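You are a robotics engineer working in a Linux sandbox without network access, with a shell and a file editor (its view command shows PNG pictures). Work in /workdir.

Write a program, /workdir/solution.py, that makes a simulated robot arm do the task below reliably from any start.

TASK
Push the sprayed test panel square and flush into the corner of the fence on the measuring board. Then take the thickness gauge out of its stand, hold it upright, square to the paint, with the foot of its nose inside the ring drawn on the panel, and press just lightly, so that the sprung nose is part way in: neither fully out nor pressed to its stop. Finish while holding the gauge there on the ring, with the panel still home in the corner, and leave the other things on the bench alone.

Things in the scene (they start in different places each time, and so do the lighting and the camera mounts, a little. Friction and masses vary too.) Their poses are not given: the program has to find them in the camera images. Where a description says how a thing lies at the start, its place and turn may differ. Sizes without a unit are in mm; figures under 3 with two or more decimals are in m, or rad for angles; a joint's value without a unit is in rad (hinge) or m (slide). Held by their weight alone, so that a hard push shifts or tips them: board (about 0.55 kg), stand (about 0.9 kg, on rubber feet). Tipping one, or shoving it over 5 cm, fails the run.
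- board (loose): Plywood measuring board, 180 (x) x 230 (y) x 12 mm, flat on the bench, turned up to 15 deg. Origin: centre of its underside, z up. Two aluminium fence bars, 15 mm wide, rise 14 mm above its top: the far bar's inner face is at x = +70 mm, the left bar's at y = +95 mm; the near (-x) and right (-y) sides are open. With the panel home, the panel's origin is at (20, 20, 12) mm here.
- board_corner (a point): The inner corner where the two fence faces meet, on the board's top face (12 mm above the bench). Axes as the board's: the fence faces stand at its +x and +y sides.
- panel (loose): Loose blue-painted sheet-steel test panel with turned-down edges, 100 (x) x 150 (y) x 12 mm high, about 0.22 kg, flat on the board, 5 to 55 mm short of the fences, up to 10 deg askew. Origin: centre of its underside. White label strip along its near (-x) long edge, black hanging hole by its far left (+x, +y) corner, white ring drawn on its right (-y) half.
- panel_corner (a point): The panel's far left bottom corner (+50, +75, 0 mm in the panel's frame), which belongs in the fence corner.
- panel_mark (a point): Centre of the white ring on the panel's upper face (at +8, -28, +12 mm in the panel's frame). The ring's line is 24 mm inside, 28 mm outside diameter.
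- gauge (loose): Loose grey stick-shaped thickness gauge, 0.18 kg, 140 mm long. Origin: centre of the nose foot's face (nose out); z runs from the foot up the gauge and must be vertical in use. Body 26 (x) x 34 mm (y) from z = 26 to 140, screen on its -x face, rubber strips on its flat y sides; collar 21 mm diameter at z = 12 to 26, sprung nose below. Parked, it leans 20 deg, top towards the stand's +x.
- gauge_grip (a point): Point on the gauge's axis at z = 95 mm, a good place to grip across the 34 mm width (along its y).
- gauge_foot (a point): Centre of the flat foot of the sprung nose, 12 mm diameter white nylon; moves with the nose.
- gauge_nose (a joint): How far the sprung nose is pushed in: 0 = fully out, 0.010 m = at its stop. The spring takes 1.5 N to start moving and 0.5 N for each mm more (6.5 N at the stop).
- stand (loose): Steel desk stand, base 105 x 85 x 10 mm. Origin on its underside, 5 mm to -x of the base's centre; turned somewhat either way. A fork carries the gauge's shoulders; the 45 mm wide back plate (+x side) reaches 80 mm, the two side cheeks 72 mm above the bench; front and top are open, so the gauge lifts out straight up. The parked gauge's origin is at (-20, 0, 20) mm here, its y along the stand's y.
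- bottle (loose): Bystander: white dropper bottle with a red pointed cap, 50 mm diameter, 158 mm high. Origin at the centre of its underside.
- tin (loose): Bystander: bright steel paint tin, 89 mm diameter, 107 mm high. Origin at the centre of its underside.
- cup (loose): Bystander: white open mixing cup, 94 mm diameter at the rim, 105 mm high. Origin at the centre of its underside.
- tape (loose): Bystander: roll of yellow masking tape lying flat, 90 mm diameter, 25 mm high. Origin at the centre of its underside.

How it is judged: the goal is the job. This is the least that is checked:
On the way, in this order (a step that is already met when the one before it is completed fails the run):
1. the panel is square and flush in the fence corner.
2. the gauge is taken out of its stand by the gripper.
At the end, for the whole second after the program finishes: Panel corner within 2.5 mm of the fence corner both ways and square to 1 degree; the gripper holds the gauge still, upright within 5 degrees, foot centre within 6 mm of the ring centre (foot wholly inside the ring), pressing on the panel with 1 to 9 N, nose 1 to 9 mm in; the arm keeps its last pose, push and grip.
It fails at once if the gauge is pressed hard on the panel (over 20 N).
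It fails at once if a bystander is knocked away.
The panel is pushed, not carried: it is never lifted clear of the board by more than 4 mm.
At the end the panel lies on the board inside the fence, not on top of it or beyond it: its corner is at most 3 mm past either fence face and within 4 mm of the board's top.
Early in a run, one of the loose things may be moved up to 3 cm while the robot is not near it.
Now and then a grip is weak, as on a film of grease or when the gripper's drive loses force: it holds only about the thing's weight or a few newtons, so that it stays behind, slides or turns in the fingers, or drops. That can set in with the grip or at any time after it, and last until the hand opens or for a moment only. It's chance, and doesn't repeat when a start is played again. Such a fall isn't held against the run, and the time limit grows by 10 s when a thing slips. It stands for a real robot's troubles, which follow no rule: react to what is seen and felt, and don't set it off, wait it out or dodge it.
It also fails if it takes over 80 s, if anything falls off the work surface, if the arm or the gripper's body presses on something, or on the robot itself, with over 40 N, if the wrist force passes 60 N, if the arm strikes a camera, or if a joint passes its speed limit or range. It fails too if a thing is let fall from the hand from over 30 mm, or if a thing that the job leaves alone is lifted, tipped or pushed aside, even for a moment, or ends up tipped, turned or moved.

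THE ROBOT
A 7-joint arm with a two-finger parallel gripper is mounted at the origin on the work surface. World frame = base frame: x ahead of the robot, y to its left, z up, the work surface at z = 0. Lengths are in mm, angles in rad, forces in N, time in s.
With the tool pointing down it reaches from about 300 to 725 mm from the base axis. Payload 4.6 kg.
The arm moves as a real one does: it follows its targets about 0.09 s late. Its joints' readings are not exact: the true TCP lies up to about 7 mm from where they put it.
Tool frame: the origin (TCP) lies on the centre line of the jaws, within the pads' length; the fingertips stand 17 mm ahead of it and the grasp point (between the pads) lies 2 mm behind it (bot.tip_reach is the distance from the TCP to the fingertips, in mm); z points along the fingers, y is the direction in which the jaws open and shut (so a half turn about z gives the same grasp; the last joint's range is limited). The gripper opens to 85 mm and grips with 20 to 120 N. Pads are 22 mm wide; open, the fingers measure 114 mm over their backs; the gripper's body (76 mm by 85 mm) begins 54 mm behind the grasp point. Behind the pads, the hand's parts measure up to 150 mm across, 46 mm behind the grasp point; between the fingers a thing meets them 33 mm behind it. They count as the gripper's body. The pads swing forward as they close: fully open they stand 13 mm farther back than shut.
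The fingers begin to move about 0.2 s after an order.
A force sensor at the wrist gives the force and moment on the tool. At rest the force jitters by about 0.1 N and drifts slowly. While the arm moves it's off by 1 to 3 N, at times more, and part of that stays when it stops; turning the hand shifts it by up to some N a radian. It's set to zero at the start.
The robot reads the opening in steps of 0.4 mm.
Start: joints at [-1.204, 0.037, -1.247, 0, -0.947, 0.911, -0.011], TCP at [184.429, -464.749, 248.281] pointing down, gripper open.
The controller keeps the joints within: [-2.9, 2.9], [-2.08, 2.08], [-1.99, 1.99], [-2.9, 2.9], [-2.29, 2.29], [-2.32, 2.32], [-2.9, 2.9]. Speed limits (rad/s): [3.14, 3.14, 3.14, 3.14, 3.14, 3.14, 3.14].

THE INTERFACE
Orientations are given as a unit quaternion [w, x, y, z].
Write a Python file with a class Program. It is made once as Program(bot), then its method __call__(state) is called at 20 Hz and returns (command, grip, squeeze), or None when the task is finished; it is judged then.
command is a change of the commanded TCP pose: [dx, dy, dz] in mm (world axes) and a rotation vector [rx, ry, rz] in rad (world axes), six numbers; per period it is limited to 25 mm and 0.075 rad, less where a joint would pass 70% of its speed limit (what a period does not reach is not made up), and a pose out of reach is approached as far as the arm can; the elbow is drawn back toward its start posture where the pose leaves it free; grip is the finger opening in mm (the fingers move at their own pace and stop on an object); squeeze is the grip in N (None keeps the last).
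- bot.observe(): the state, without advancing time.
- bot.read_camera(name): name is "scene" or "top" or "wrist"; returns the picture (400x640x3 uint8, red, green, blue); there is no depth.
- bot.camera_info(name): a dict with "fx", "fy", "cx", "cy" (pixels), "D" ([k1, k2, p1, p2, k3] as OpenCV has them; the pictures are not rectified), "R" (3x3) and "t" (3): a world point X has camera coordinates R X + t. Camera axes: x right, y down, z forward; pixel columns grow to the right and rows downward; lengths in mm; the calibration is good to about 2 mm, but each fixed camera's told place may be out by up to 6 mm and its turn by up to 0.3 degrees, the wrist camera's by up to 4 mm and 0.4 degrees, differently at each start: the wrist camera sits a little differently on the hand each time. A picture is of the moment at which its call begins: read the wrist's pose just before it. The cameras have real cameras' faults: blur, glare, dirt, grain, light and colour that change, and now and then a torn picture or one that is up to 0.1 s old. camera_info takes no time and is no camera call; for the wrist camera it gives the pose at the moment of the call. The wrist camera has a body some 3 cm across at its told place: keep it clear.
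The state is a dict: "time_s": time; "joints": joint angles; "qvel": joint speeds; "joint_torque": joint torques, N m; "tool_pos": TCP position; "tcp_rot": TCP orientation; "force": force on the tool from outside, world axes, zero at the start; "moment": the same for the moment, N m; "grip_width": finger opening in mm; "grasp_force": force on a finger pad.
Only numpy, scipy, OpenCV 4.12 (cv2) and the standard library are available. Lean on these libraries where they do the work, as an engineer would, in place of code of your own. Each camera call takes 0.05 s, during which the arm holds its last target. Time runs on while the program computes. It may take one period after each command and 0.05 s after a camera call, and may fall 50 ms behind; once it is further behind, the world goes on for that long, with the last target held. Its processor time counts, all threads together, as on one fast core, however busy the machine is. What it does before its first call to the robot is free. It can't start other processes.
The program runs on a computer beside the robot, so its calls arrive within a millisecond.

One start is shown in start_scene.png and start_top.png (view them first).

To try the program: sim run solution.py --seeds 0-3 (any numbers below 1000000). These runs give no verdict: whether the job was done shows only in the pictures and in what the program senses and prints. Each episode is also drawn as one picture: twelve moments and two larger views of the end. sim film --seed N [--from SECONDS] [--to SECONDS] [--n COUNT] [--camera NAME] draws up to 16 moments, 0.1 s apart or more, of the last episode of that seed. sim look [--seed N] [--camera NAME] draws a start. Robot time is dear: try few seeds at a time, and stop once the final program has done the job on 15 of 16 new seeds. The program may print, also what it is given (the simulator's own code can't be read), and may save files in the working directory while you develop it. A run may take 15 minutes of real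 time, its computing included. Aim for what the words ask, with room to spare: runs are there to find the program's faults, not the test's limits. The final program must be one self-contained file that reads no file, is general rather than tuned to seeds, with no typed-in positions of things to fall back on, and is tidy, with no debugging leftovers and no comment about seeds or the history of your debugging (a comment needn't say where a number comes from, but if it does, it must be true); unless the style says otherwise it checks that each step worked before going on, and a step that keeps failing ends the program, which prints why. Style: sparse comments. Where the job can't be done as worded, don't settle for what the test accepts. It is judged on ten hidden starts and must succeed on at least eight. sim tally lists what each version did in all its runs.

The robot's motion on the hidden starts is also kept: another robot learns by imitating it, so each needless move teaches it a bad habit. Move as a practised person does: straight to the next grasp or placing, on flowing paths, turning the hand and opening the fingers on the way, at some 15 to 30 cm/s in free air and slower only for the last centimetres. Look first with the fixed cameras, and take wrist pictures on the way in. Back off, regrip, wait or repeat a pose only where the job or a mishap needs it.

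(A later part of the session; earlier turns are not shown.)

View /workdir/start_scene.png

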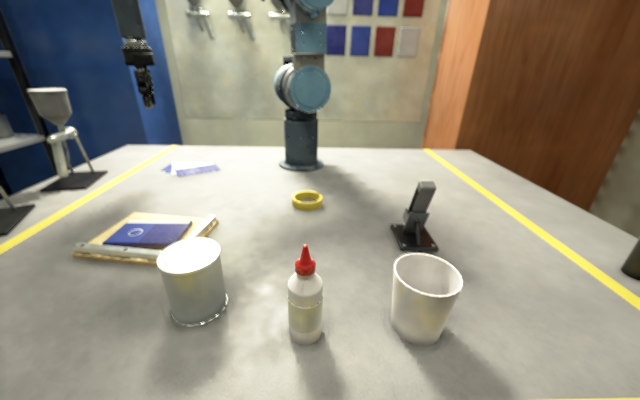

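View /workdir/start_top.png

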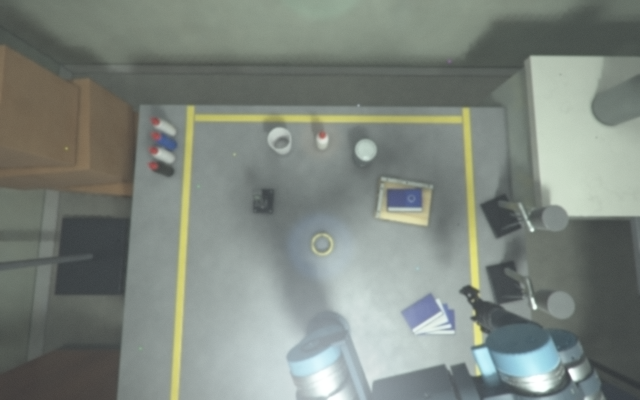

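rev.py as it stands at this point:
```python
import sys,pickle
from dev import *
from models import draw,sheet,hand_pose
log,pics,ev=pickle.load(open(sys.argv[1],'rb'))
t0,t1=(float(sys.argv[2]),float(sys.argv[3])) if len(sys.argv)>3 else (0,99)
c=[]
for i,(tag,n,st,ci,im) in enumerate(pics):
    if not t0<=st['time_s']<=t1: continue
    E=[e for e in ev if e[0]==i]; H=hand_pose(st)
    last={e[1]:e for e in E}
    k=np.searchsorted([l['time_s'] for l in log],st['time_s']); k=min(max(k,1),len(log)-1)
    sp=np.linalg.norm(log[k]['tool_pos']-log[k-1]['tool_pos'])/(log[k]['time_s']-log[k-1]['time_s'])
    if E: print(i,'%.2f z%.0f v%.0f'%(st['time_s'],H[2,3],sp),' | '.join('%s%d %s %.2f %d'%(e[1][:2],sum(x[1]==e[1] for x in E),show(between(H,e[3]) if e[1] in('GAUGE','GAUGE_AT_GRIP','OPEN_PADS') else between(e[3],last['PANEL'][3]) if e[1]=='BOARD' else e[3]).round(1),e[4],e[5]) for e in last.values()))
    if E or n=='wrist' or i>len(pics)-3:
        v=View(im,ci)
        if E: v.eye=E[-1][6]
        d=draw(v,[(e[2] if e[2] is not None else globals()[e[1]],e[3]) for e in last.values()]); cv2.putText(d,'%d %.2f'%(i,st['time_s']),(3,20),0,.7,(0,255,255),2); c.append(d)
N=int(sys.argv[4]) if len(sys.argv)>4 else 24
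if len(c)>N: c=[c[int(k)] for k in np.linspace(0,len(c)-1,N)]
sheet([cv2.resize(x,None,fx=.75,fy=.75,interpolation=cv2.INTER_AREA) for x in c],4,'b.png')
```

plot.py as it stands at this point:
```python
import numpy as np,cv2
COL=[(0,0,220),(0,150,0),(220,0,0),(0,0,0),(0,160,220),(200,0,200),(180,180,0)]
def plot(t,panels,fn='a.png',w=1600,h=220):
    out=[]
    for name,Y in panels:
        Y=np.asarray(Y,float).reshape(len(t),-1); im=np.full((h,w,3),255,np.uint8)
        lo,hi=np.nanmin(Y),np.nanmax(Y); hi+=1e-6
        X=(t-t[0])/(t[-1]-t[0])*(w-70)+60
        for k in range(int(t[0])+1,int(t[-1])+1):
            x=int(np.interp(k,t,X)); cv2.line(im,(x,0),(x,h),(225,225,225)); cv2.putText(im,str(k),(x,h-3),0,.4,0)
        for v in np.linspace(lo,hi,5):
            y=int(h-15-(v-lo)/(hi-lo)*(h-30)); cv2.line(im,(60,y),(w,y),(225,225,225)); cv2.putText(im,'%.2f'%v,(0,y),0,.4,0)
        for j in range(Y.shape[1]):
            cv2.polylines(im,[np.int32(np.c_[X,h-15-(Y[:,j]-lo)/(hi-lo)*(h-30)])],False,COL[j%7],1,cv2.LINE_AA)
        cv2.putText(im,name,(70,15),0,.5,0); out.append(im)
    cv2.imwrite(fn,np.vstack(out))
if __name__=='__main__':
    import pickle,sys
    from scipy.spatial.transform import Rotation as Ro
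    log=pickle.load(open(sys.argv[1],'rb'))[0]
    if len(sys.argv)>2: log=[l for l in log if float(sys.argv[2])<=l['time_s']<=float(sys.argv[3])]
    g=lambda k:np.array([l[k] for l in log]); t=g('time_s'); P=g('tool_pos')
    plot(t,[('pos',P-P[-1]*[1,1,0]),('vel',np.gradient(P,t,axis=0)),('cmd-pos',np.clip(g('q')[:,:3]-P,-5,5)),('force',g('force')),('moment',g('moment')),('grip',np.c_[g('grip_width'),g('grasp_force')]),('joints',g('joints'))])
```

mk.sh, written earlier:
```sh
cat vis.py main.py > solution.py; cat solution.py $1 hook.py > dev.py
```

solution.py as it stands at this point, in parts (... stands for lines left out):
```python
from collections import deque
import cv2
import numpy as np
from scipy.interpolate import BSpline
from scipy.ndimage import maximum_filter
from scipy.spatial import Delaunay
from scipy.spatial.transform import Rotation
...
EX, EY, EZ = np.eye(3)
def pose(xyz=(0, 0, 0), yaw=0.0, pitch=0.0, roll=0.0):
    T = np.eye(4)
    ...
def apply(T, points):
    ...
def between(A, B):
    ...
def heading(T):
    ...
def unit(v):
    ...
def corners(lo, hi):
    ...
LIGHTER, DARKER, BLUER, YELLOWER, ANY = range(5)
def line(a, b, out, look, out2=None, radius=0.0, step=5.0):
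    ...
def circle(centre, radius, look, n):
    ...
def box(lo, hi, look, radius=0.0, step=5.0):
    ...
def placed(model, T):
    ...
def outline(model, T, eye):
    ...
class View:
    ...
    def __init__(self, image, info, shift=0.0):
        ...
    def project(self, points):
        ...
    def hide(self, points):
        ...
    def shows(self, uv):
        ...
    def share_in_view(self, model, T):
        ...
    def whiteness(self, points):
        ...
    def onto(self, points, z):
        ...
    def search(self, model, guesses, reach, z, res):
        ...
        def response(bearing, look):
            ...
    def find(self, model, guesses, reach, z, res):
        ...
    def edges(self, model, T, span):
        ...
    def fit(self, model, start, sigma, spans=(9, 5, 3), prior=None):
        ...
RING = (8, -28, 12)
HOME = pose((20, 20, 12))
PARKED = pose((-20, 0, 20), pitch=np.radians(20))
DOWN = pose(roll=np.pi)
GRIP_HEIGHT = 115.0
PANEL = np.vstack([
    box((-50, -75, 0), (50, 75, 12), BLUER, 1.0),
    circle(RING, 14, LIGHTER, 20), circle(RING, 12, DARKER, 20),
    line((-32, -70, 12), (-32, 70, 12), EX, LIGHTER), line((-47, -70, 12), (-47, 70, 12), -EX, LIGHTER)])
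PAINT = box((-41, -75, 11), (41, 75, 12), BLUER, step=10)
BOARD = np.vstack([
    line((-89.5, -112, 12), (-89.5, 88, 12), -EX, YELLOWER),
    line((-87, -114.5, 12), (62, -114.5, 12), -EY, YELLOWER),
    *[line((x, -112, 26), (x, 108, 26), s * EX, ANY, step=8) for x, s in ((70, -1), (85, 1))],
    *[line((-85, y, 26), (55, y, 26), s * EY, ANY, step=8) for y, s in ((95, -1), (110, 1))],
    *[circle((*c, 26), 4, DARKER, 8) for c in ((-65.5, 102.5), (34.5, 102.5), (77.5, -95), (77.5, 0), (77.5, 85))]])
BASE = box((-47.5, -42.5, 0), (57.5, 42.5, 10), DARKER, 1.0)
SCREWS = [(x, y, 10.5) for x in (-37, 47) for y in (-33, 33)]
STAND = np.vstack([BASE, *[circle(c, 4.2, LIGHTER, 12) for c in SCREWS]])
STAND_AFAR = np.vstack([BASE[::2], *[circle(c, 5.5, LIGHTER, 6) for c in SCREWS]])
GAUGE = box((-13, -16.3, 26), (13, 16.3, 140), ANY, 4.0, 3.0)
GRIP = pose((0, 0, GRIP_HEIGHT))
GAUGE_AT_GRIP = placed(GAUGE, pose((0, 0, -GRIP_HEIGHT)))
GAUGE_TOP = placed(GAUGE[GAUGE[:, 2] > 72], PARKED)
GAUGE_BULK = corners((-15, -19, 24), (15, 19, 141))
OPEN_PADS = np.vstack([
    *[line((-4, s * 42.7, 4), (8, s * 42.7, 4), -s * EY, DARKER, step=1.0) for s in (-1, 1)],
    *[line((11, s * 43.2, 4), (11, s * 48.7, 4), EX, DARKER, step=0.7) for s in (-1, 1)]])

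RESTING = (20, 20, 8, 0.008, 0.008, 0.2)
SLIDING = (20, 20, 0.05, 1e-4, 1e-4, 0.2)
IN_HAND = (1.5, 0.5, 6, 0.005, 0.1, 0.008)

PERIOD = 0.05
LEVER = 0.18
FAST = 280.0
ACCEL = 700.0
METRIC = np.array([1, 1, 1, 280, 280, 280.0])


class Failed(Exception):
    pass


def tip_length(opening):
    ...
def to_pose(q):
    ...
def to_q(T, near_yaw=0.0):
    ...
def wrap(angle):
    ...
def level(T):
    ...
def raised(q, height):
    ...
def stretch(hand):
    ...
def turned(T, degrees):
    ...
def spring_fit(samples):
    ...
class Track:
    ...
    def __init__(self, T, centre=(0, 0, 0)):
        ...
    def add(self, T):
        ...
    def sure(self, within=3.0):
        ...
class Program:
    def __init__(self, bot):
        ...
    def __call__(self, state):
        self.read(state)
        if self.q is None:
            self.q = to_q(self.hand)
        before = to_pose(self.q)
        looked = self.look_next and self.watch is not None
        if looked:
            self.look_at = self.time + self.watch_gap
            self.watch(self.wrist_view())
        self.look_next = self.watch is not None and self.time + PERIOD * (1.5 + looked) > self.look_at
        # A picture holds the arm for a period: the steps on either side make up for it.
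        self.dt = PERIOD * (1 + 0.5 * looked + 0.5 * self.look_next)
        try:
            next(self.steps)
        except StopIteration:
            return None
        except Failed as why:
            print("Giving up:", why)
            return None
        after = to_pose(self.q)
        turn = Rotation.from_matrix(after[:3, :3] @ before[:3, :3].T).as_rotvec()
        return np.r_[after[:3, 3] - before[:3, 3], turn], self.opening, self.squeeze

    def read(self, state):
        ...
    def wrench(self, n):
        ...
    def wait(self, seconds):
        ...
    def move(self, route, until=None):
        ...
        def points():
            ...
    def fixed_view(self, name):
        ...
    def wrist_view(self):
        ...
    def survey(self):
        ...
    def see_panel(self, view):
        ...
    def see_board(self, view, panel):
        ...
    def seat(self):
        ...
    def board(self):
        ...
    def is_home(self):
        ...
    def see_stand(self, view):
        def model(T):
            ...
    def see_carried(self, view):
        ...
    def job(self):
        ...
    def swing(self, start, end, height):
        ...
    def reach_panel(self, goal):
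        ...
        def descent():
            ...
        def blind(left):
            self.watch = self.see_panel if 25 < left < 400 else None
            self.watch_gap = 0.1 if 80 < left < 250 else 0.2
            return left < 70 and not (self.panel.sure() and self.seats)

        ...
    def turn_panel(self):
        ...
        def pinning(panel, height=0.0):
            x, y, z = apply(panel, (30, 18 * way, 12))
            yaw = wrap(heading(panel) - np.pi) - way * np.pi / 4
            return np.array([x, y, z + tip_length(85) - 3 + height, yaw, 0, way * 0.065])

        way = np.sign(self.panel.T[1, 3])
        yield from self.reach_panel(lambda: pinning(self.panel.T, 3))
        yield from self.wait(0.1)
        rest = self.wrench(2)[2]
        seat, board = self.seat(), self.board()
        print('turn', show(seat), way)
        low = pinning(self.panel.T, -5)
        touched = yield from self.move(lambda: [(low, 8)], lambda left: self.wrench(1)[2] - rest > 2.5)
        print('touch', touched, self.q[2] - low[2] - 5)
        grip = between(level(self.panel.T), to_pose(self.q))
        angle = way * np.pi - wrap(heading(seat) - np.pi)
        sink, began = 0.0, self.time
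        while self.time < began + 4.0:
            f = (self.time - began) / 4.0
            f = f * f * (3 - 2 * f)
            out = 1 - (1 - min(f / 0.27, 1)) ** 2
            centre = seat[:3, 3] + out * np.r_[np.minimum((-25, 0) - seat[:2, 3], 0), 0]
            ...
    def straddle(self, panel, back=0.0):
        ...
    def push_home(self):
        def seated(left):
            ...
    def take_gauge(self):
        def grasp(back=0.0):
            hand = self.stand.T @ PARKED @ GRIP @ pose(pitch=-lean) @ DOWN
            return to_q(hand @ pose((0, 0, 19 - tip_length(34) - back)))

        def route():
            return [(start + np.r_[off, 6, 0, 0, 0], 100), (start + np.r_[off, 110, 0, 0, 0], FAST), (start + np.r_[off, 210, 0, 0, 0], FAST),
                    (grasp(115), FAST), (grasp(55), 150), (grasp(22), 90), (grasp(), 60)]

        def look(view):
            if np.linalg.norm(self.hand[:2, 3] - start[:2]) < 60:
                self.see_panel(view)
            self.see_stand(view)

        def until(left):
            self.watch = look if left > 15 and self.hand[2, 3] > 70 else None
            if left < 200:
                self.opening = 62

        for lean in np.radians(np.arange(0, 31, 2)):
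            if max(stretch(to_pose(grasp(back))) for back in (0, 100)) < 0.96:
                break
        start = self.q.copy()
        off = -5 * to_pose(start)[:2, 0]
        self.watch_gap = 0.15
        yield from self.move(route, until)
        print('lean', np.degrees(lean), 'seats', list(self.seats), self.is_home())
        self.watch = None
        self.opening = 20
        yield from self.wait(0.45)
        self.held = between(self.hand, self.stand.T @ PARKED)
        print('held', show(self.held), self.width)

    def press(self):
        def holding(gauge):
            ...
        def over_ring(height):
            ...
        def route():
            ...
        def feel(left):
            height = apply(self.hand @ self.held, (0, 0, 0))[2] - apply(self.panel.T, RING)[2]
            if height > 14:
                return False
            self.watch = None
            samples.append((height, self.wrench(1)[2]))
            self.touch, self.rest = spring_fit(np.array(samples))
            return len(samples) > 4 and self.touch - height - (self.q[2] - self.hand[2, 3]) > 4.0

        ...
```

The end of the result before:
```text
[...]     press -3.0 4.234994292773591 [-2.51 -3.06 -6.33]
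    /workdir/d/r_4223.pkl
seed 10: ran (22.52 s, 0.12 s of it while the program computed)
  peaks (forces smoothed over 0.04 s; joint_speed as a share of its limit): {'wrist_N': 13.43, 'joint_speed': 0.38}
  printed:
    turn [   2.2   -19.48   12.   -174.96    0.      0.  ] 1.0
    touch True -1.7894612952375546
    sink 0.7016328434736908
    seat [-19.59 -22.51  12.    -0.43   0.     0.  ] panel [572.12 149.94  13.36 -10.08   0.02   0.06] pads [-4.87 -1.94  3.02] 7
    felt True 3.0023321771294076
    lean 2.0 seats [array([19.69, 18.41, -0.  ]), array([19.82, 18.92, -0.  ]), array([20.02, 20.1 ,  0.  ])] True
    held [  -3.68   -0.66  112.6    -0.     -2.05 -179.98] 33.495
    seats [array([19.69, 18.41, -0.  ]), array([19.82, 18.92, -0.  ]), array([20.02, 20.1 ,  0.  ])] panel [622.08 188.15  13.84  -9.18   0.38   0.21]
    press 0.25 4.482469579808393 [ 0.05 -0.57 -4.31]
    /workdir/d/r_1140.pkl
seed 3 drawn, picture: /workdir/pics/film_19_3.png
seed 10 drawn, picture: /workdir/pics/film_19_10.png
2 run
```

```bash
cd /workdir; python3 rev.py d/r_4223.pkl 6 20 16; cp b.png c.png; python3 rev.py d/r_1140.pkl 0 30 20; python3 plot.py d/r_1140.pkl; sim film --seed 10 --from 4.5 --to 11.5 --n 12 --camera scene
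```

View /workdir/a.png

View /workdir/c.png

View /workdir/pics/film_19_10.png

```text
14 6.01 z88 v192 PA1 [ 670.4 -138.3   13.5    2.9   -0.3    0.2] 0.96 147
15 6.16 z119 v203 PA2 [ 670.6 -138.2   13.8    2.8   -0.1    0.3] 0.99 153 | BO2 [19.7 20.2 12.  -0.2 -0.   0. ] 0.78 52 | ot1 [ 652.1 -159.1    1.7    2.9   -0.1    0.3] 0.91 200
16 6.31 z157 v230 PA2 [ 671.  -137.9   14.5    2.7    0.     0.2] 0.97 151 | BO2 [19.7 19.4 12.  -0.1  0.  -0. ] 0.76 86 | ot1 [ 652.5 -158.3    2.4    2.5    0.     0.2] 0.86 230
17 6.46 z190 v159 PA2 [ 671.2 -137.8   14.7    2.7    0.3   -0. ] 0.90 142 | BO2 [19.8 19.6 12.   0.  -0.  -0. ] 0.82 103 | ot1 [ 652.6 -158.3    2.8    2.5    0.3   -0. ] 0.87 245
18 6.61 z209 v168 PA2 [ 671.7 -137.3   15.2    2.7    0.2   -0.5] 0.87 143 | BO2 [20.  20.4 12.   0.2 -0.   0. ] 0.81 112 | ot1 [ 652.7 -158.6    3.4    2.4    0.2   -0.5] 0.89 270
19 6.76 z224 v220 PA1 [ 671.9 -136.3   15.8    2.1   -0.    -0. ] 0.84 147 | BO2 [20.  20.6 11.5 -0.2 -0.   0.1] 0.52 81
24 7.51 z240 v216 ot1 [647.9 162.5   1.5 -10.1  -0.2  -0.1] 0.46 36
25 7.66 z240 v213 ot1 [646.5 165.1   0.7  -6.6   0.2  -0.1] 0.47 60
26 7.81 z238 v207 ot1 [649.1 167.5   3.5 -10.2  -0.1   1.1] 0.71 107
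27 7.96 z235 v173 ot1 [649.4 167.5   2.2 -10.5  -0.3   0.2] 0.64 83
28 8.11 z228 v145 ot1 [648.6 167.1   0.4 -10.5   0.4  -0.8] 0.74 96
29 8.26 z215 v100 ot1 [648.4 166.8   0.8 -10.9   0.8  -0.2] 0.78 122
30 8.41 z194 v146 ot1 [648.2 166.6   1.2 -11.   -0.   -0.2] 0.76 113
31 8.56 z170 v128 ot1 [648.  166.4   1.2 -11.    0.   -0. ] 0.85 126
32 8.71 z152 v92 ot1 [647.7 166.4   0.9 -11.    0.3  -0.1] 0.79 117
1 0.05 z248 v0 PA1 [576.6 146.   12.   -5.1   0.   -0. ] 0.92 46
2 2.22 z241 v287 OP1 [-5.  -1.9  3.1 -0.  -0.   0. ] 0.97 39
3 2.42 z238 v307 OP1 [-4.9 -1.9  3.2 -0.   0.   0. ] 1.00 40 | PA1 [596.  142.6  18.4 175.4  -0.   -0.1] 0.68 58 | BO1 [   4.1  -22.    12.2 -176.1   -0.    -0. ] 1.00 43
4 2.62 z233 v322 OP1 [ 1.1 -1.9  3.  -0.   0.   0. ] 0.72 29 | PA2 [596.  144.   17.9 175.6  -0.1   0.9] 0.74 121 | BO2 [   2.8  -20.8   12.  -175.5    0.    -0. ] 0.87 71 | ot1 [596.5 164.6   5.6  -8.9   0.   -0.9] 0.78 190
5 2.82 z220 v303 OP1 [-4.9 -1.9  3.  -0.  -0.   0. ] 1.00 40 | PA3 [606.4 162.6  11.1 175.7  -0.2   0.6] 0.70 131 | BO2 [   2.2  -19.3   12.  -175.3   -0.     0. ] 0.87 94 | ot1 [607.2 181.8  -1.1  -8.9   0.2  -0.6] 0.75 218
6 2.92 z209 v273 OP1 [-4.8 -2.   2.9 -0.   0.   0. ] 1.00 40 | PA2 [596.  146.6  16.  175.4  -0.3  -0.1] 0.68 133 | BO2 [   1.9  -19.6   12.  -175.     0.     0. ] 0.92 123 | ot1 [597.3 166.2   4.1  -9.6   0.3   0. ] 0.78 253
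7 3.02 z195 v241 OP1 [-4.9 -2.   2.9 -0.   0.   0. ] 0.97 39 | PA2 [597.7 152.2   7.3 174.4   0.   -0.1] 0.59 116
8 3.12 z176 v235 OP1 [-4.9 -2.   2.7 -0.  -0.   0. ] 0.93 37 | PA2 [595.5 146.4  15.8 175.3   0.1  -0.4] 0.76 142 | BO2 [   2.   -19.8   12.  -175.     0.     0. ] 0.92 119 | ot1 [596.9 166.5   3.9  -9.7  -0.    0.5] 0.84 264
9 3.22 z153 v225 PA2 [595.2 146.3  15.7 175.2   0.4  -0.6] 0.84 154 | BO2 [   2.2  -19.5   12.  -175.     0.     0. ] 0.83 92 | ot1 [596.5 166.3   3.9  -9.8  -0.4   0.7] 0.87 255
10 3.32 z132 v209 PA2 [595.  146.2  15.7 175.2   0.4  -0.4] 0.80 143 | BO2 [   2.2  -19.5   12.  -175.     0.     0. ] 0.86 79 | ot1 [596.2 166.    3.8  -9.8  -0.4   0.5] 0.82 222
11 3.42 z113 v191 PA2 [594.8 146.1  15.6 175.2   0.6  -0.4] 0.79 134 | BO2 [   2.3  -19.4   12.  -174.9    0.     0. ] 0.92 69 | ot1 [596.  165.8   3.8  -9.9  -0.5   0.4] 0.84 204
12 3.62 z80 v165 PA1 [594.3 146.   15.3 175.3   0.3  -0.6] 0.76 112
13 10.62 z232 v58 PA2 [571.8 152.   15.2 -10.2  -0.2   0.1] 0.80 140 | BO2 [-19.8 -22.6  12.   -0.3  -0.    0. ] 0.94 112 | ot1 [595.2 170.9   3.3 -10.   -0.2   0.1] 0.85 249
14 10.82 z232 v57 PA2 [572.3 151.8  15.1 -10.3  -0.2   0. ] 0.83 142 | BO2 [-19.7 -22.6  12.   -0.4  -0.    0. ] 0.93 105 | ot1 [595.7 170.7   3.2 -10.   -0.2   0. ] 0.83 236
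15 11.02 z232 v77 PA2 [572.7 151.6  14.8 -10.4  -0.2  -0. ] 0.84 142 | BO2 [-19.6 -22.5  12.   -0.4  -0.    0. ] 0.96 95 | ot1 [596.1 170.4   2.9 -10.   -0.2  -0. ] 0.87 231
16 11.22 z226 v108 PA2 [573.1 151.2  14.5 -10.4  -0.2  -0.1] 0.85 138 | BO2 [-19.6 -22.4  12.   -0.5   0.    0. ] 0.93 84 | ot1 [596.4 169.9   2.5 -10.1  -0.2  -0.1] 0.87 220
17 11.32 z214 v142 PA2 [573.1 151.1  14.6 -10.3  -0.2  -0.1] 0.85 136 | BO2 [-19.5 -22.3  12.   -0.4   0.    0. ] 0.94 80 | ot1 [596.4 169.8   2.6 -10.   -0.2  -0.1] 0.87 214
18 11.42 z195 v193 PA2 [573.1 150.9  14.4 -10.3  -0.2  -0.1] 0.82 130 | BO2 [-19.5 -22.4  12.   -0.5   0.    0. ] 0.98 82 | ot1 [596.3 169.6   2.5 -10.   -0.2  -0.1] 0.87 210
19 11.52 z172 v233 PA2 [573.  150.8  14.4 -10.3  -0.   -0.2] 0.79 124 | BO2 [-19.5 -22.4  12.   -0.4   0.    0. ] 0.99 78 | ot1 [596.2 169.6   2.4 -10.   -0.   -0.2] 0.85 198
20 11.62 z150 v223 PA2 [572.8 150.7  14.7 -10.3  -0.   -0.2] 0.77 118 | BO2 [-19.6 -22.5  12.   -0.5   0.    0. ] 0.99 74 | ot1 [596.2 169.5   2.6 -10.   -0.   -0.2] 0.79 182
21 11.72 z129 v209 PA2 [572.5 150.6  11.1  -9.7   0.2  -0. ] 0.56 87 | BO2 [-20.3 -23.1  12.    0.3  -0.    0. ] 0.82 58 | ot1 [596.5 169.9  -1.  -10.    0.2  -0. ] 0.65 147
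22 11.82 z110 v193 PA1 [572.2 149.8  12.4  -9.8  -0.    0. ] 0.71 109 | BO1 [-19.7 -21.7  12.   -0.5   0.   -0. ] 0.62 39
23 11.92 z92 v178 PA1 [572.1 149.9  13.4 -10.1   0.    0.1] 0.95 145
24 12.12 z60 v155 PA1 [571.9 149.7  13.6 -10.1   0.1   0. ] 0.91 132
25 14.32 z96 v208 PA1 [621.4 187.4  13.1  -9.   -0.    0.2] 0.82 127
26 14.47 z129 v218 PA2 [621.9 187.9  14.2  -9.2   0.1   0.5] 0.83 130 | BO2 [19.6 19.4 12.  -0.1 -0.  -0. ] 0.74 64 | ot1 [599.5 171.9   2.1  -9.1   0.1   0.5] 0.76 185
27 14.62 z167 v217 PA2 [622.1 188.2  13.8  -9.2   0.4   0.2] 0.85 133 | BO2 [19.7 18.4 12.  -0.2 -0.  -0. ] 0.77 95 | ot1 [599.8 173.1   1.9  -9.1   0.4   0.2] 0.73 205
28 14.77 z196 v151 PA2 [622.3 188.2  13.8  -9.2   0.4   0.1] 0.83 131 | BO2 [19.8 18.9 12.  -0.1 -0.   0. ] 0.83 104 | ot1 [599.8 172.7   1.9  -9.2   0.4   0.1] 0.77 217
29 14.92 z215 v203 PA3 [623.6 175.6  20.7 -10.6   0.8  -0.4] 0.82 125 | BO2 [20.  20.1 12.   0.1 -0.   0. ] 0.80 97 | ot1 [600.2 159.6   9.1 -10.7   0.8  -0.4] 0.76 207
33 15.52 z235 v220 ot1 [ 558.4 -180.5   -3.8    3.3   -0.     0. ] 0.78 63
34 15.67 z234 v213 ot1 [ 558.7 -180.2   -2.9    2.8    0.4    0.2] 0.67 84
35 15.82 z231 v214 ot2 [ 558.7 -179.8   -1.7    2.4    0.9    0.4] 0.52 76
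36 15.97 z226 v208 ot1 [ 558.  -181.2   -2.     4.4   -0.7   -0.6] 0.63 94
37 16.12 z217 v168 ot2 [ 556.9 -182.5   -4.4    5.    -0.8    0.5] 0.51 78
38 16.27 z205 v102 ot1 [ 558.  -179.7   -0.5    3.7    0.2    0.3] 0.77 125
39 16.42 z185 v136 ot1 [ 558.2 -179.6   -0.     3.8    0.1    0.1] 0.80 130
40 16.57 z166 v116 ot1 [ 558.  -179.6   -0.1    3.8   -0.     0.1] 0.76 123
41 16.72 z150 v91 ot1 [ 557.8 -179.7   -0.9    3.7    0.4   -0.1] 0.65 103
picture: /workdir/pics/part_0_10.png
```

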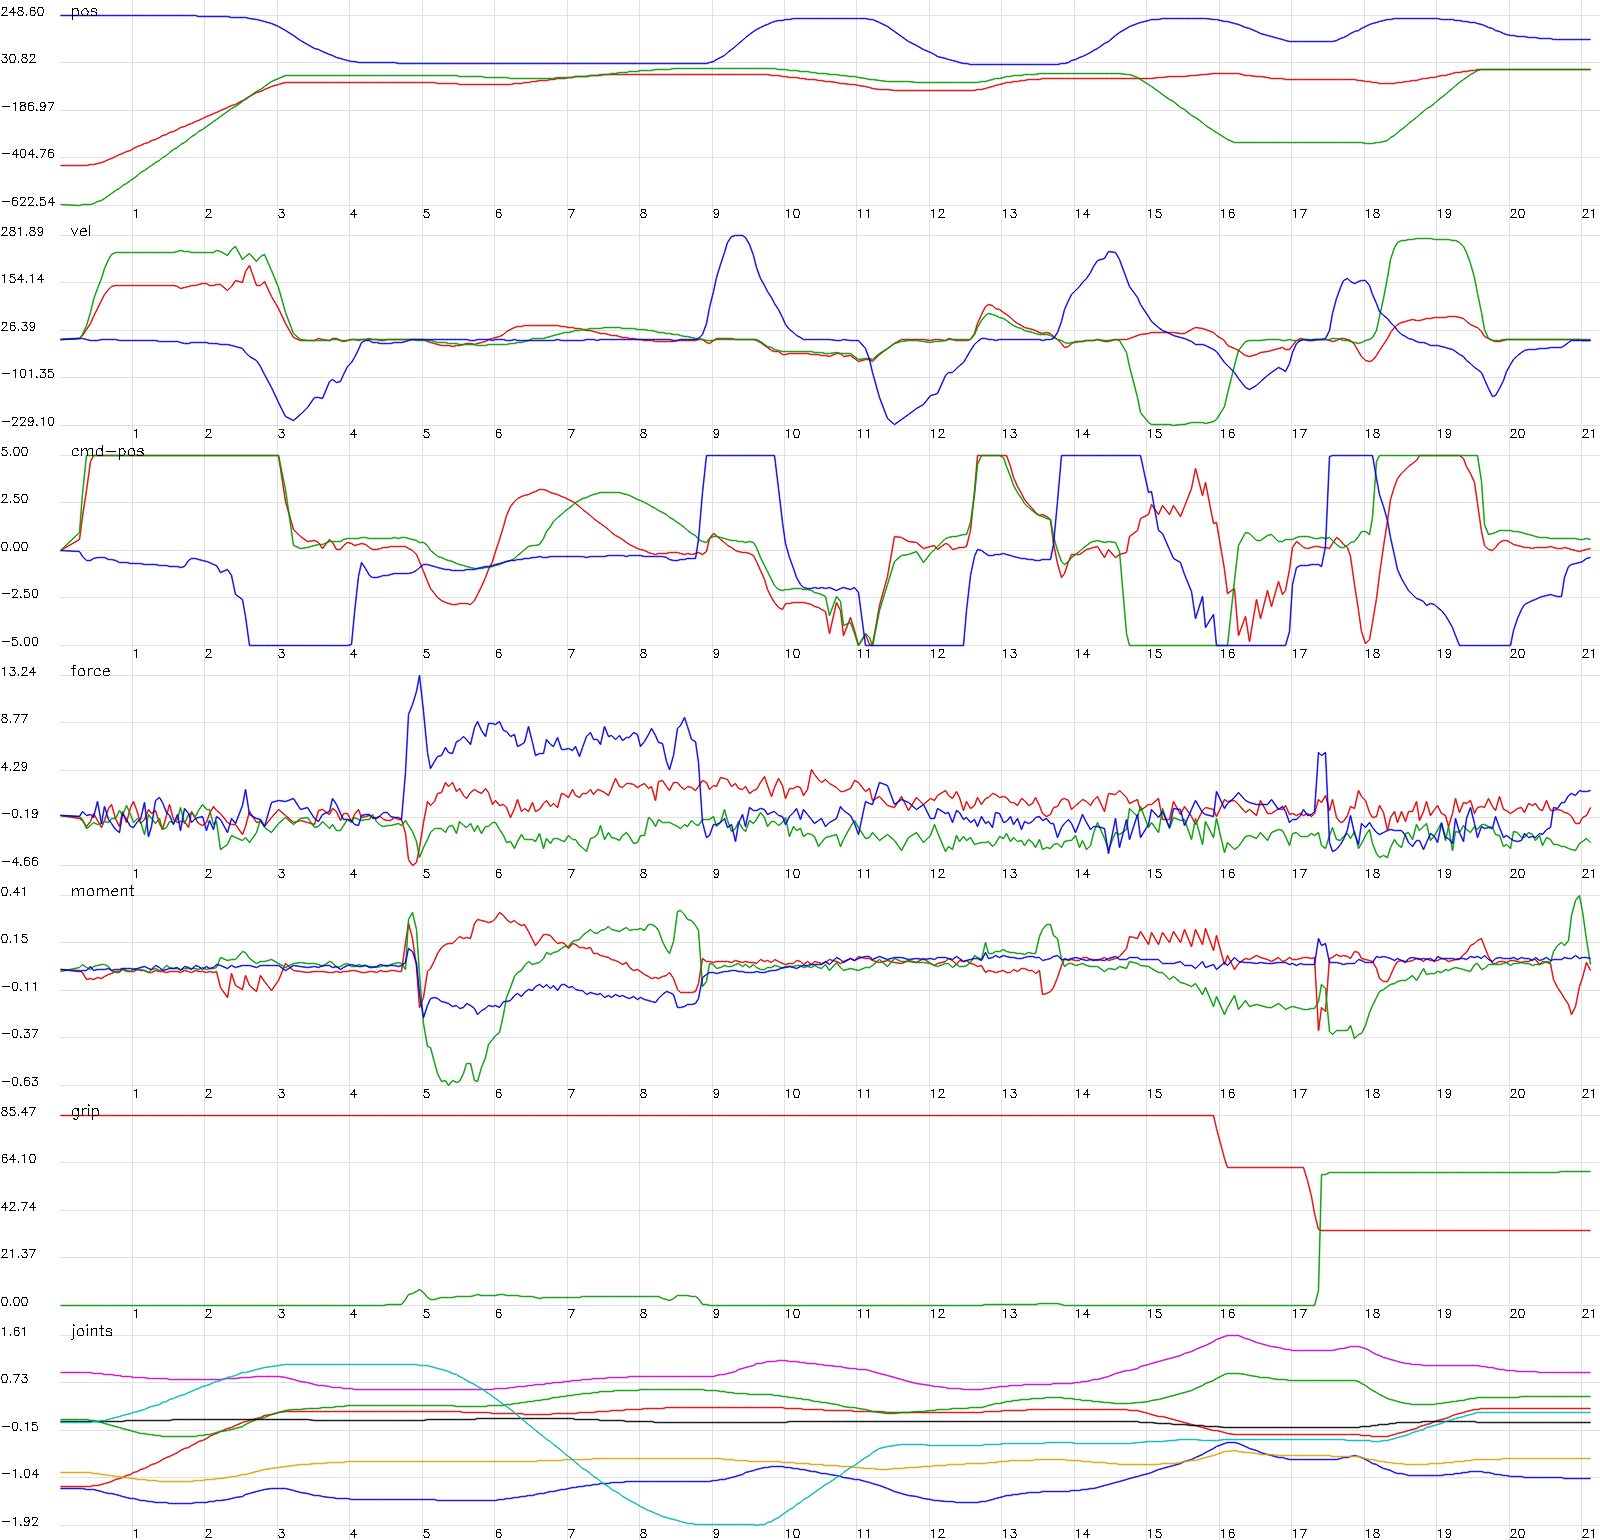

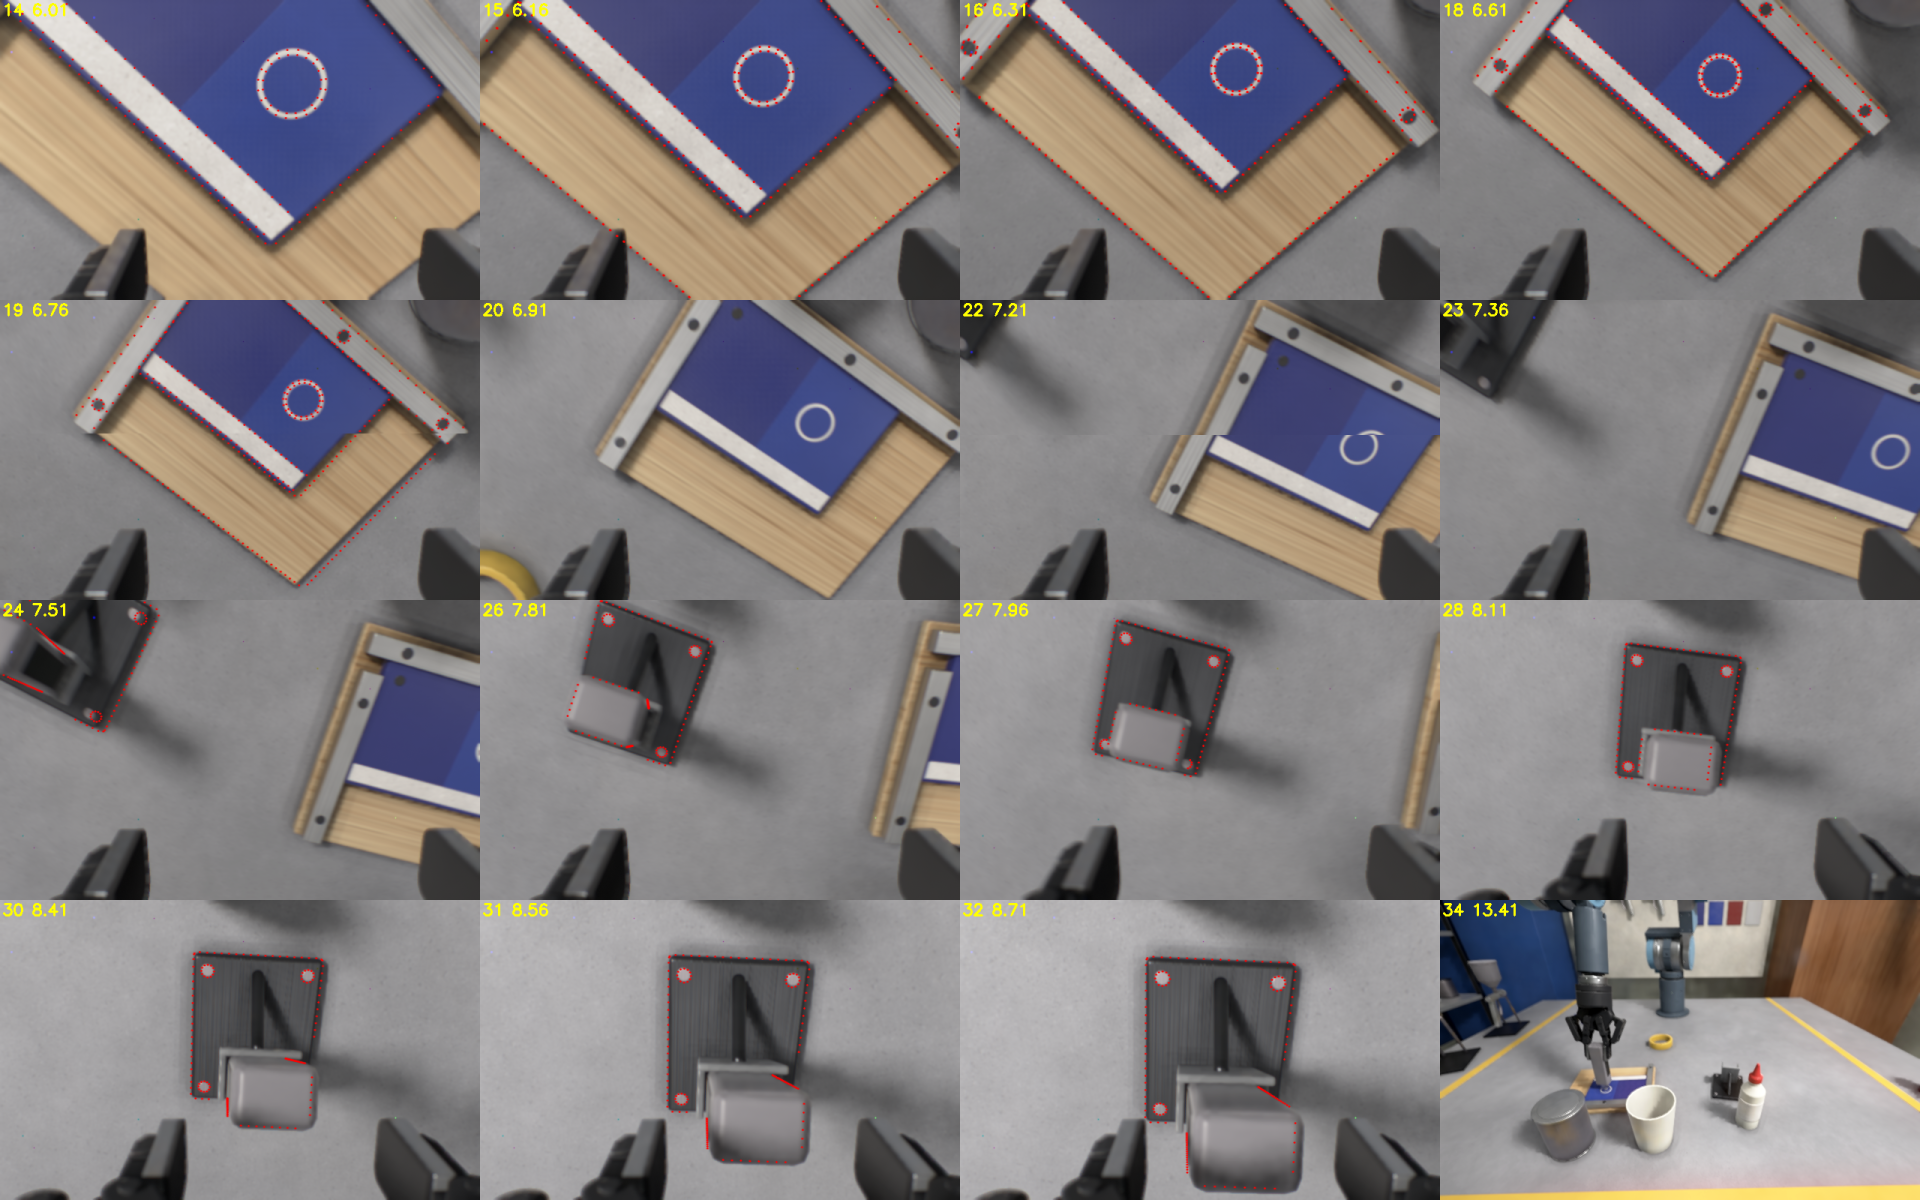

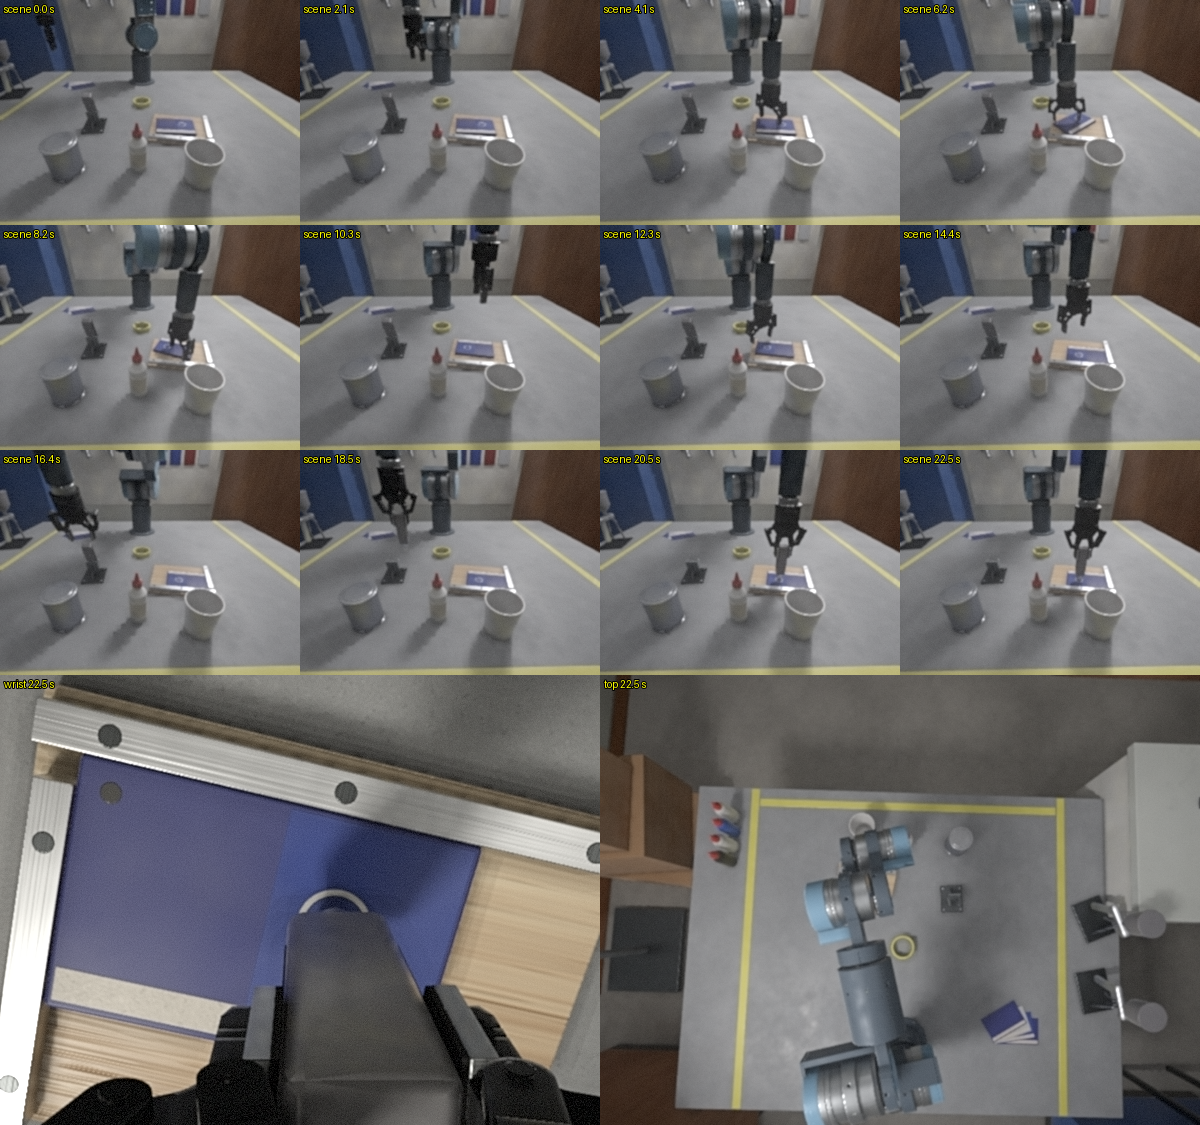

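```bash
cd /workdir; python3 - <<'E'
s=open('main.py').read()
s=s.replace('''            self.q = to_q(self.hand)
        before = to_pose(self.q)
''','''            self.q = to_q(self.hand)
            self.sent = np.tile(self.q, (7, 1))
''')
s=s.replace('''        after = to_pose(self.q)
        turn = Rotation.from_matrix(after[:3, :3] @ before[:3, :3].T).as_rotvec()
        return np.r_[after[:3, 3] - before[:3, 3], turn], self.opening, self.squeeze
''','''        return self.command(), self.opening, self.squeeze

    def command(self):
        """The step toward self.q, which also makes up for what earlier steps did not reach."""
        actual = to_q(self.hand, self.q[3])
        lost = actual - np.clip(actual, self.sent.min(0), self.sent.max(0))
        self.sent += lost * (np.abs(lost * METRIC) > 2.0)
        last = self.sent[-1]
        step = self.q - last
        step /= max(1, np.linalg.norm(step[:3]) / 24.5, np.linalg.norm(step[3:]) / 0.07)
        self.sent = np.vstack([self.sent[1:], last + step])
        turn = Rotation.from_matrix(to_pose(last + step)[:3, :3] @ to_pose(last)[:3, :3].T)
        return np.r_[step[:3], turn.as_rotvec()]
''')
s=s.replace("FAST = 280.0","FAST = 260.0").replace("[1, 1, 1, 280, 280, 280.0]","[1, 1, 1, 260, 260, 260.0]")
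s=s.replace("if height > 14:","if height > 14 or left > 60:")
s=s.replace("self.watch_gap = 0.1 if 80 < left < 250 else 0.2","self.watch_gap = 0.15")
s=s.replace("np.r_[np.minimum((-25, 0) - seat[:2, 3], 0), 0]","((-25, -3, 12) - seat[:3, 3])")
open('main.py','w').write(s)
E
sh mk.sh; sim run dev.py --seeds 0,1,2,5,6,7,8,9
```

```text
seed 0: ran (5.51 s, 0.16 s of it while the program computed)
  peaks (forces smoothed over 0.04 s; joint_speed as a share of its limit): {'wrist_N': 2.79, 'joint_speed': 0.2}
  printed:
    Giving up: the wrist camera does not find the panel and the board
    /workdir/d/r_3242.pkl
seed 1: ran (15.44 s, 0.14 s of it while the program computed)
  peaks (forces smoothed over 0.04 s; joint_speed as a share of its limit): {'wrist_N': 4.32, 'joint_speed': 0.39}
  printed:
    seat [-18.29  -2.67  12.    -3.1    0.     0.  ] panel [ 646.27 -184.76   13.67    9.41    0.16   -0.26] pads [-4.24 -2.25  0.48] 7
    felt True 2.898037569804472
    lean 20.0 seats [array([19.72, 20.13, -0.  ]), array([19.87, 20.74,  0.  ]), array([20.18, 20.13,  0.  ])] True
    held [-39.6   -0.08 105.17   0.   -20.09 179.93] 33.495
    seats [array([19.59, 20.67, -0.  ]), array([19.66, 20.63, -0.  ]), array([19.68, 20.62, -0.  ])] panel [ 681.73 -151.87   18.06   12.61   -0.03   -0.18]
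    press -0.5 3.2463788901607815 [ 0.45 -0.32 -4.92]
    /workdir/d/r_5454.pkl
seed 2: ran (14.36 s, 0.21 s of it while the program computed)
  peaks (forces smoothed over 0.04 s; joint_speed as a share of its limit): {'wrist_N': 8.48, 'joint_speed': 0.35}
  printed:
    seat [-5.41 -8.93 12.   -1.53  0.    0.  ] panel [577.16 111.15  13.38 -13.24   0.48  -0.8 ] pads [-5.41  1.19  1.29] 7
    felt True 2.050512364861211
    lean 0.0 seats [array([19.78, 18.78, -0.  ]), array([19.97, 19.06, -0.  ]), array([20.24, 19.29, -0.01])] True
    held [ -0.03  -0.06 112.25  -0.01  -0.14 179.92] 33.495
    seats [array([18.63, 20.31,  0.  ]), array([18.35, 20.16, -0.  ]), array([18.26, 20.32, -0.  ])] panel [610.43 135.45  15.54 -12.19  -0.39   0.4 ]
    press -0.25 3.3704812009076264 [ 0.37 -0.25 -4.22]
    /workdir/d/r_1982.pkl
seed 5: ran (14.77 s, 0.17 s of it while the program computed)
  peaks (forces smoothed over 0.04 s; joint_speed as a share of its limit): {'wrist_N': 3.83, 'joint_speed': 0.4}
  printed:
    seat [ 3.49 -5.1  12.   -1.17  0.    0.  ] panel [ 618.54 -221.45   13.4    -7.73    0.09   -0.27] pads [0.48 1.52 2.57] 7
    felt True 2.4204310311590227
    lean 0.0 seats [array([19.67, 18.5 , -0.  ]), array([20.04, 19.26,  0.01]), array([20.18, 19.39,  0.01])] True
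    held [   0.07   -0.27  112.27    0.     -0.05 -180.  ] 33.495
    seats [array([18.82, 18.68, -0.  ]), array([18.54, 19.29,  0.  ]), array([18.45, 19.36, -0.  ])] panel [ 641.11 -197.72   14.84   -6.05   -0.01   -0.43]
    press -2.25 3.1137164151392023 [ 0.03 -0.19 -6.28]
    /workdir/d/r_3973.pkl
seed 6: ran (15.8 s, 0.15 s of it while the program computed)
  peaks (forces smoothed over 0.04 s; joint_speed as a share of its limit): {'wrist_N': 4.28, 'joint_speed': 0.35}
  printed:
    seat [-16.77 -23.12  12.    -9.58   0.     0.  ] panel [525.05 260.8   13.76 -13.07   0.19  -0.03] pads [-2.84  1.72 -1.76] 7
    felt True 2.8212154819031436
    lean 18.0 seats [array([19.97, 19.48, -0.  ]), array([20.04, 19.7 , -0.  ]), array([20.15, 19.13, -0.  ])] True
    held [-35.37  -0.09 106.53  -0.   -18.02 179.99] 33.495
    seats [array([19.59, 20.72, -0.  ]), array([19.56, 20.86, -0.  ]), array([19.58, 20.95, -0.  ])] panel [567.28 305.63  17.82  -2.98  -0.03  -0.06]
    press -1.5 3.2129124536116525 [ 0.4  -0.05 -5.37]
    /workdir/d/r_1880.pkl
seed 7: ran (13.47 s, 0.07 s of it while the program computed)
  peaks (forces smoothed over 0.04 s; joint_speed as a share of its limit): {'wrist_N': 4.01, 'joint_speed': 0.48}
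  printed:
    seat [ -8.62 -15.26  12.    -4.62   0.     0.  ] panel [ 570.49 -108.4    13.05  -12.56   -0.04   -0.27] pads [-2.7  -0.62 -0.02] 7
    felt True 2.2637166451701667
    lean 12.000000000000002 seats [array([19.87, 18.59, -0.  ]), array([20.02, 19.14,  0.  ]), array([20.19, 19.26,  0.  ])] True
    held [ -23.81   -0.22  109.69   -0.    -12.03 -179.99] 33.495
    seats [array([19.67, 18.48, -0.01]), array([19.66, 18.58, -0.01]), array([19.63, 18.67, -0.  ])] panel [607.   -77.33  16.01  -8.11  -0.15  -0.38]
    press -2.25 3.34305741194957 [ 0.38 -0.22 -6.26]
    /workdir/d/r_3670.pkl
seed 8: ran (15.9 s, 0.05 s of it while the program computed)
  peaks (forces smoothed over 0.04 s; joint_speed as a share of its limit): {'wrist_N': 5.08, 'joint_speed': 0.35}
  printed:
    seat [ -8.73 -17.16  12.    -6.03   0.     0.  ] panel [543.91 203.88  13.57   1.86   0.02  -0.18] pads [-3.42 -0.76  0.07] 7
    felt True 2.254553802600084
    lean 6.000000000000001 seats [array([19.85, 18.33, -0.  ]), array([19.87, 18.28, -0.01]), array([19.65, 18.08,  0.01])] False
    held [ -12.06   -0.14  111.58   -0.     -6.04 -180.  ] 33.495
    seats [array([18.94, 18.39, -0.  ]), array([19.01, 18.01, -0.  ]), array([18.95, 18.27,  0.  ])] panel [569.4  245.96  12.72   8.11   0.27  -0.31]
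    press 2.75 4.075568866679954 [ 0.35 -0.12 -2.21]
    /workdir/d/r_670.pkl
seed 9: ran (15.37 s, 0.07 s of it while the program computed)
  peaks (forces smoothed over 0.04 s; joint_speed as a share of its limit): {'wrist_N': 5.77, 'joint_speed': 0.33}
  printed:
    seat [ -9.5  -10.77  12.    -9.57   0.     0.  ] panel [ 558.11 -157.99   13.48   -1.76    0.04   -0.26] pads [-2.45  2.18 -0.15] 7
    felt True 2.787088067564324
    lean 0.0 seats [array([19.62, 19.93, -0.  ]), array([19.91, 21.3 ,  0.  ]), array([20.18, 21.26,  0.  ])] True
    held [   0.17   -0.2   112.37   -0.02   -0.02 -179.97] 33.495
    seats [array([19.91, 19.65,  0.  ]), array([19.89, 19.37, -0.  ]), array([19.87, 18.6 , -0.01])] panel [ 587.49 -119.71   13.62    7.61   -0.09   -0.42]
    press -0.25 3.491884486235941 [ 0.37 -0.21 -4.65]
    /workdir/d/r_5107.pkl
seed 0 drawn, picture: /workdir/pics/film_27_0.png
seed 1 drawn, picture: /workdir/pics/film_27_1.png
seed 2 drawn, picture: /workdir/pics/film_27_2.png
seed 5 drawn, picture: /workdir/pics/film_27_5.png
seed 6 drawn, picture: /workdir/pics/film_27_6.png
seed 7 drawn, picture: /workdir/pics/film_27_7.png
seed 8 drawn, picture: /workdir/pics/film_27_8.png
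seed 9 drawn, picture: /workdir/pics/film_27_9.png
8 run
```

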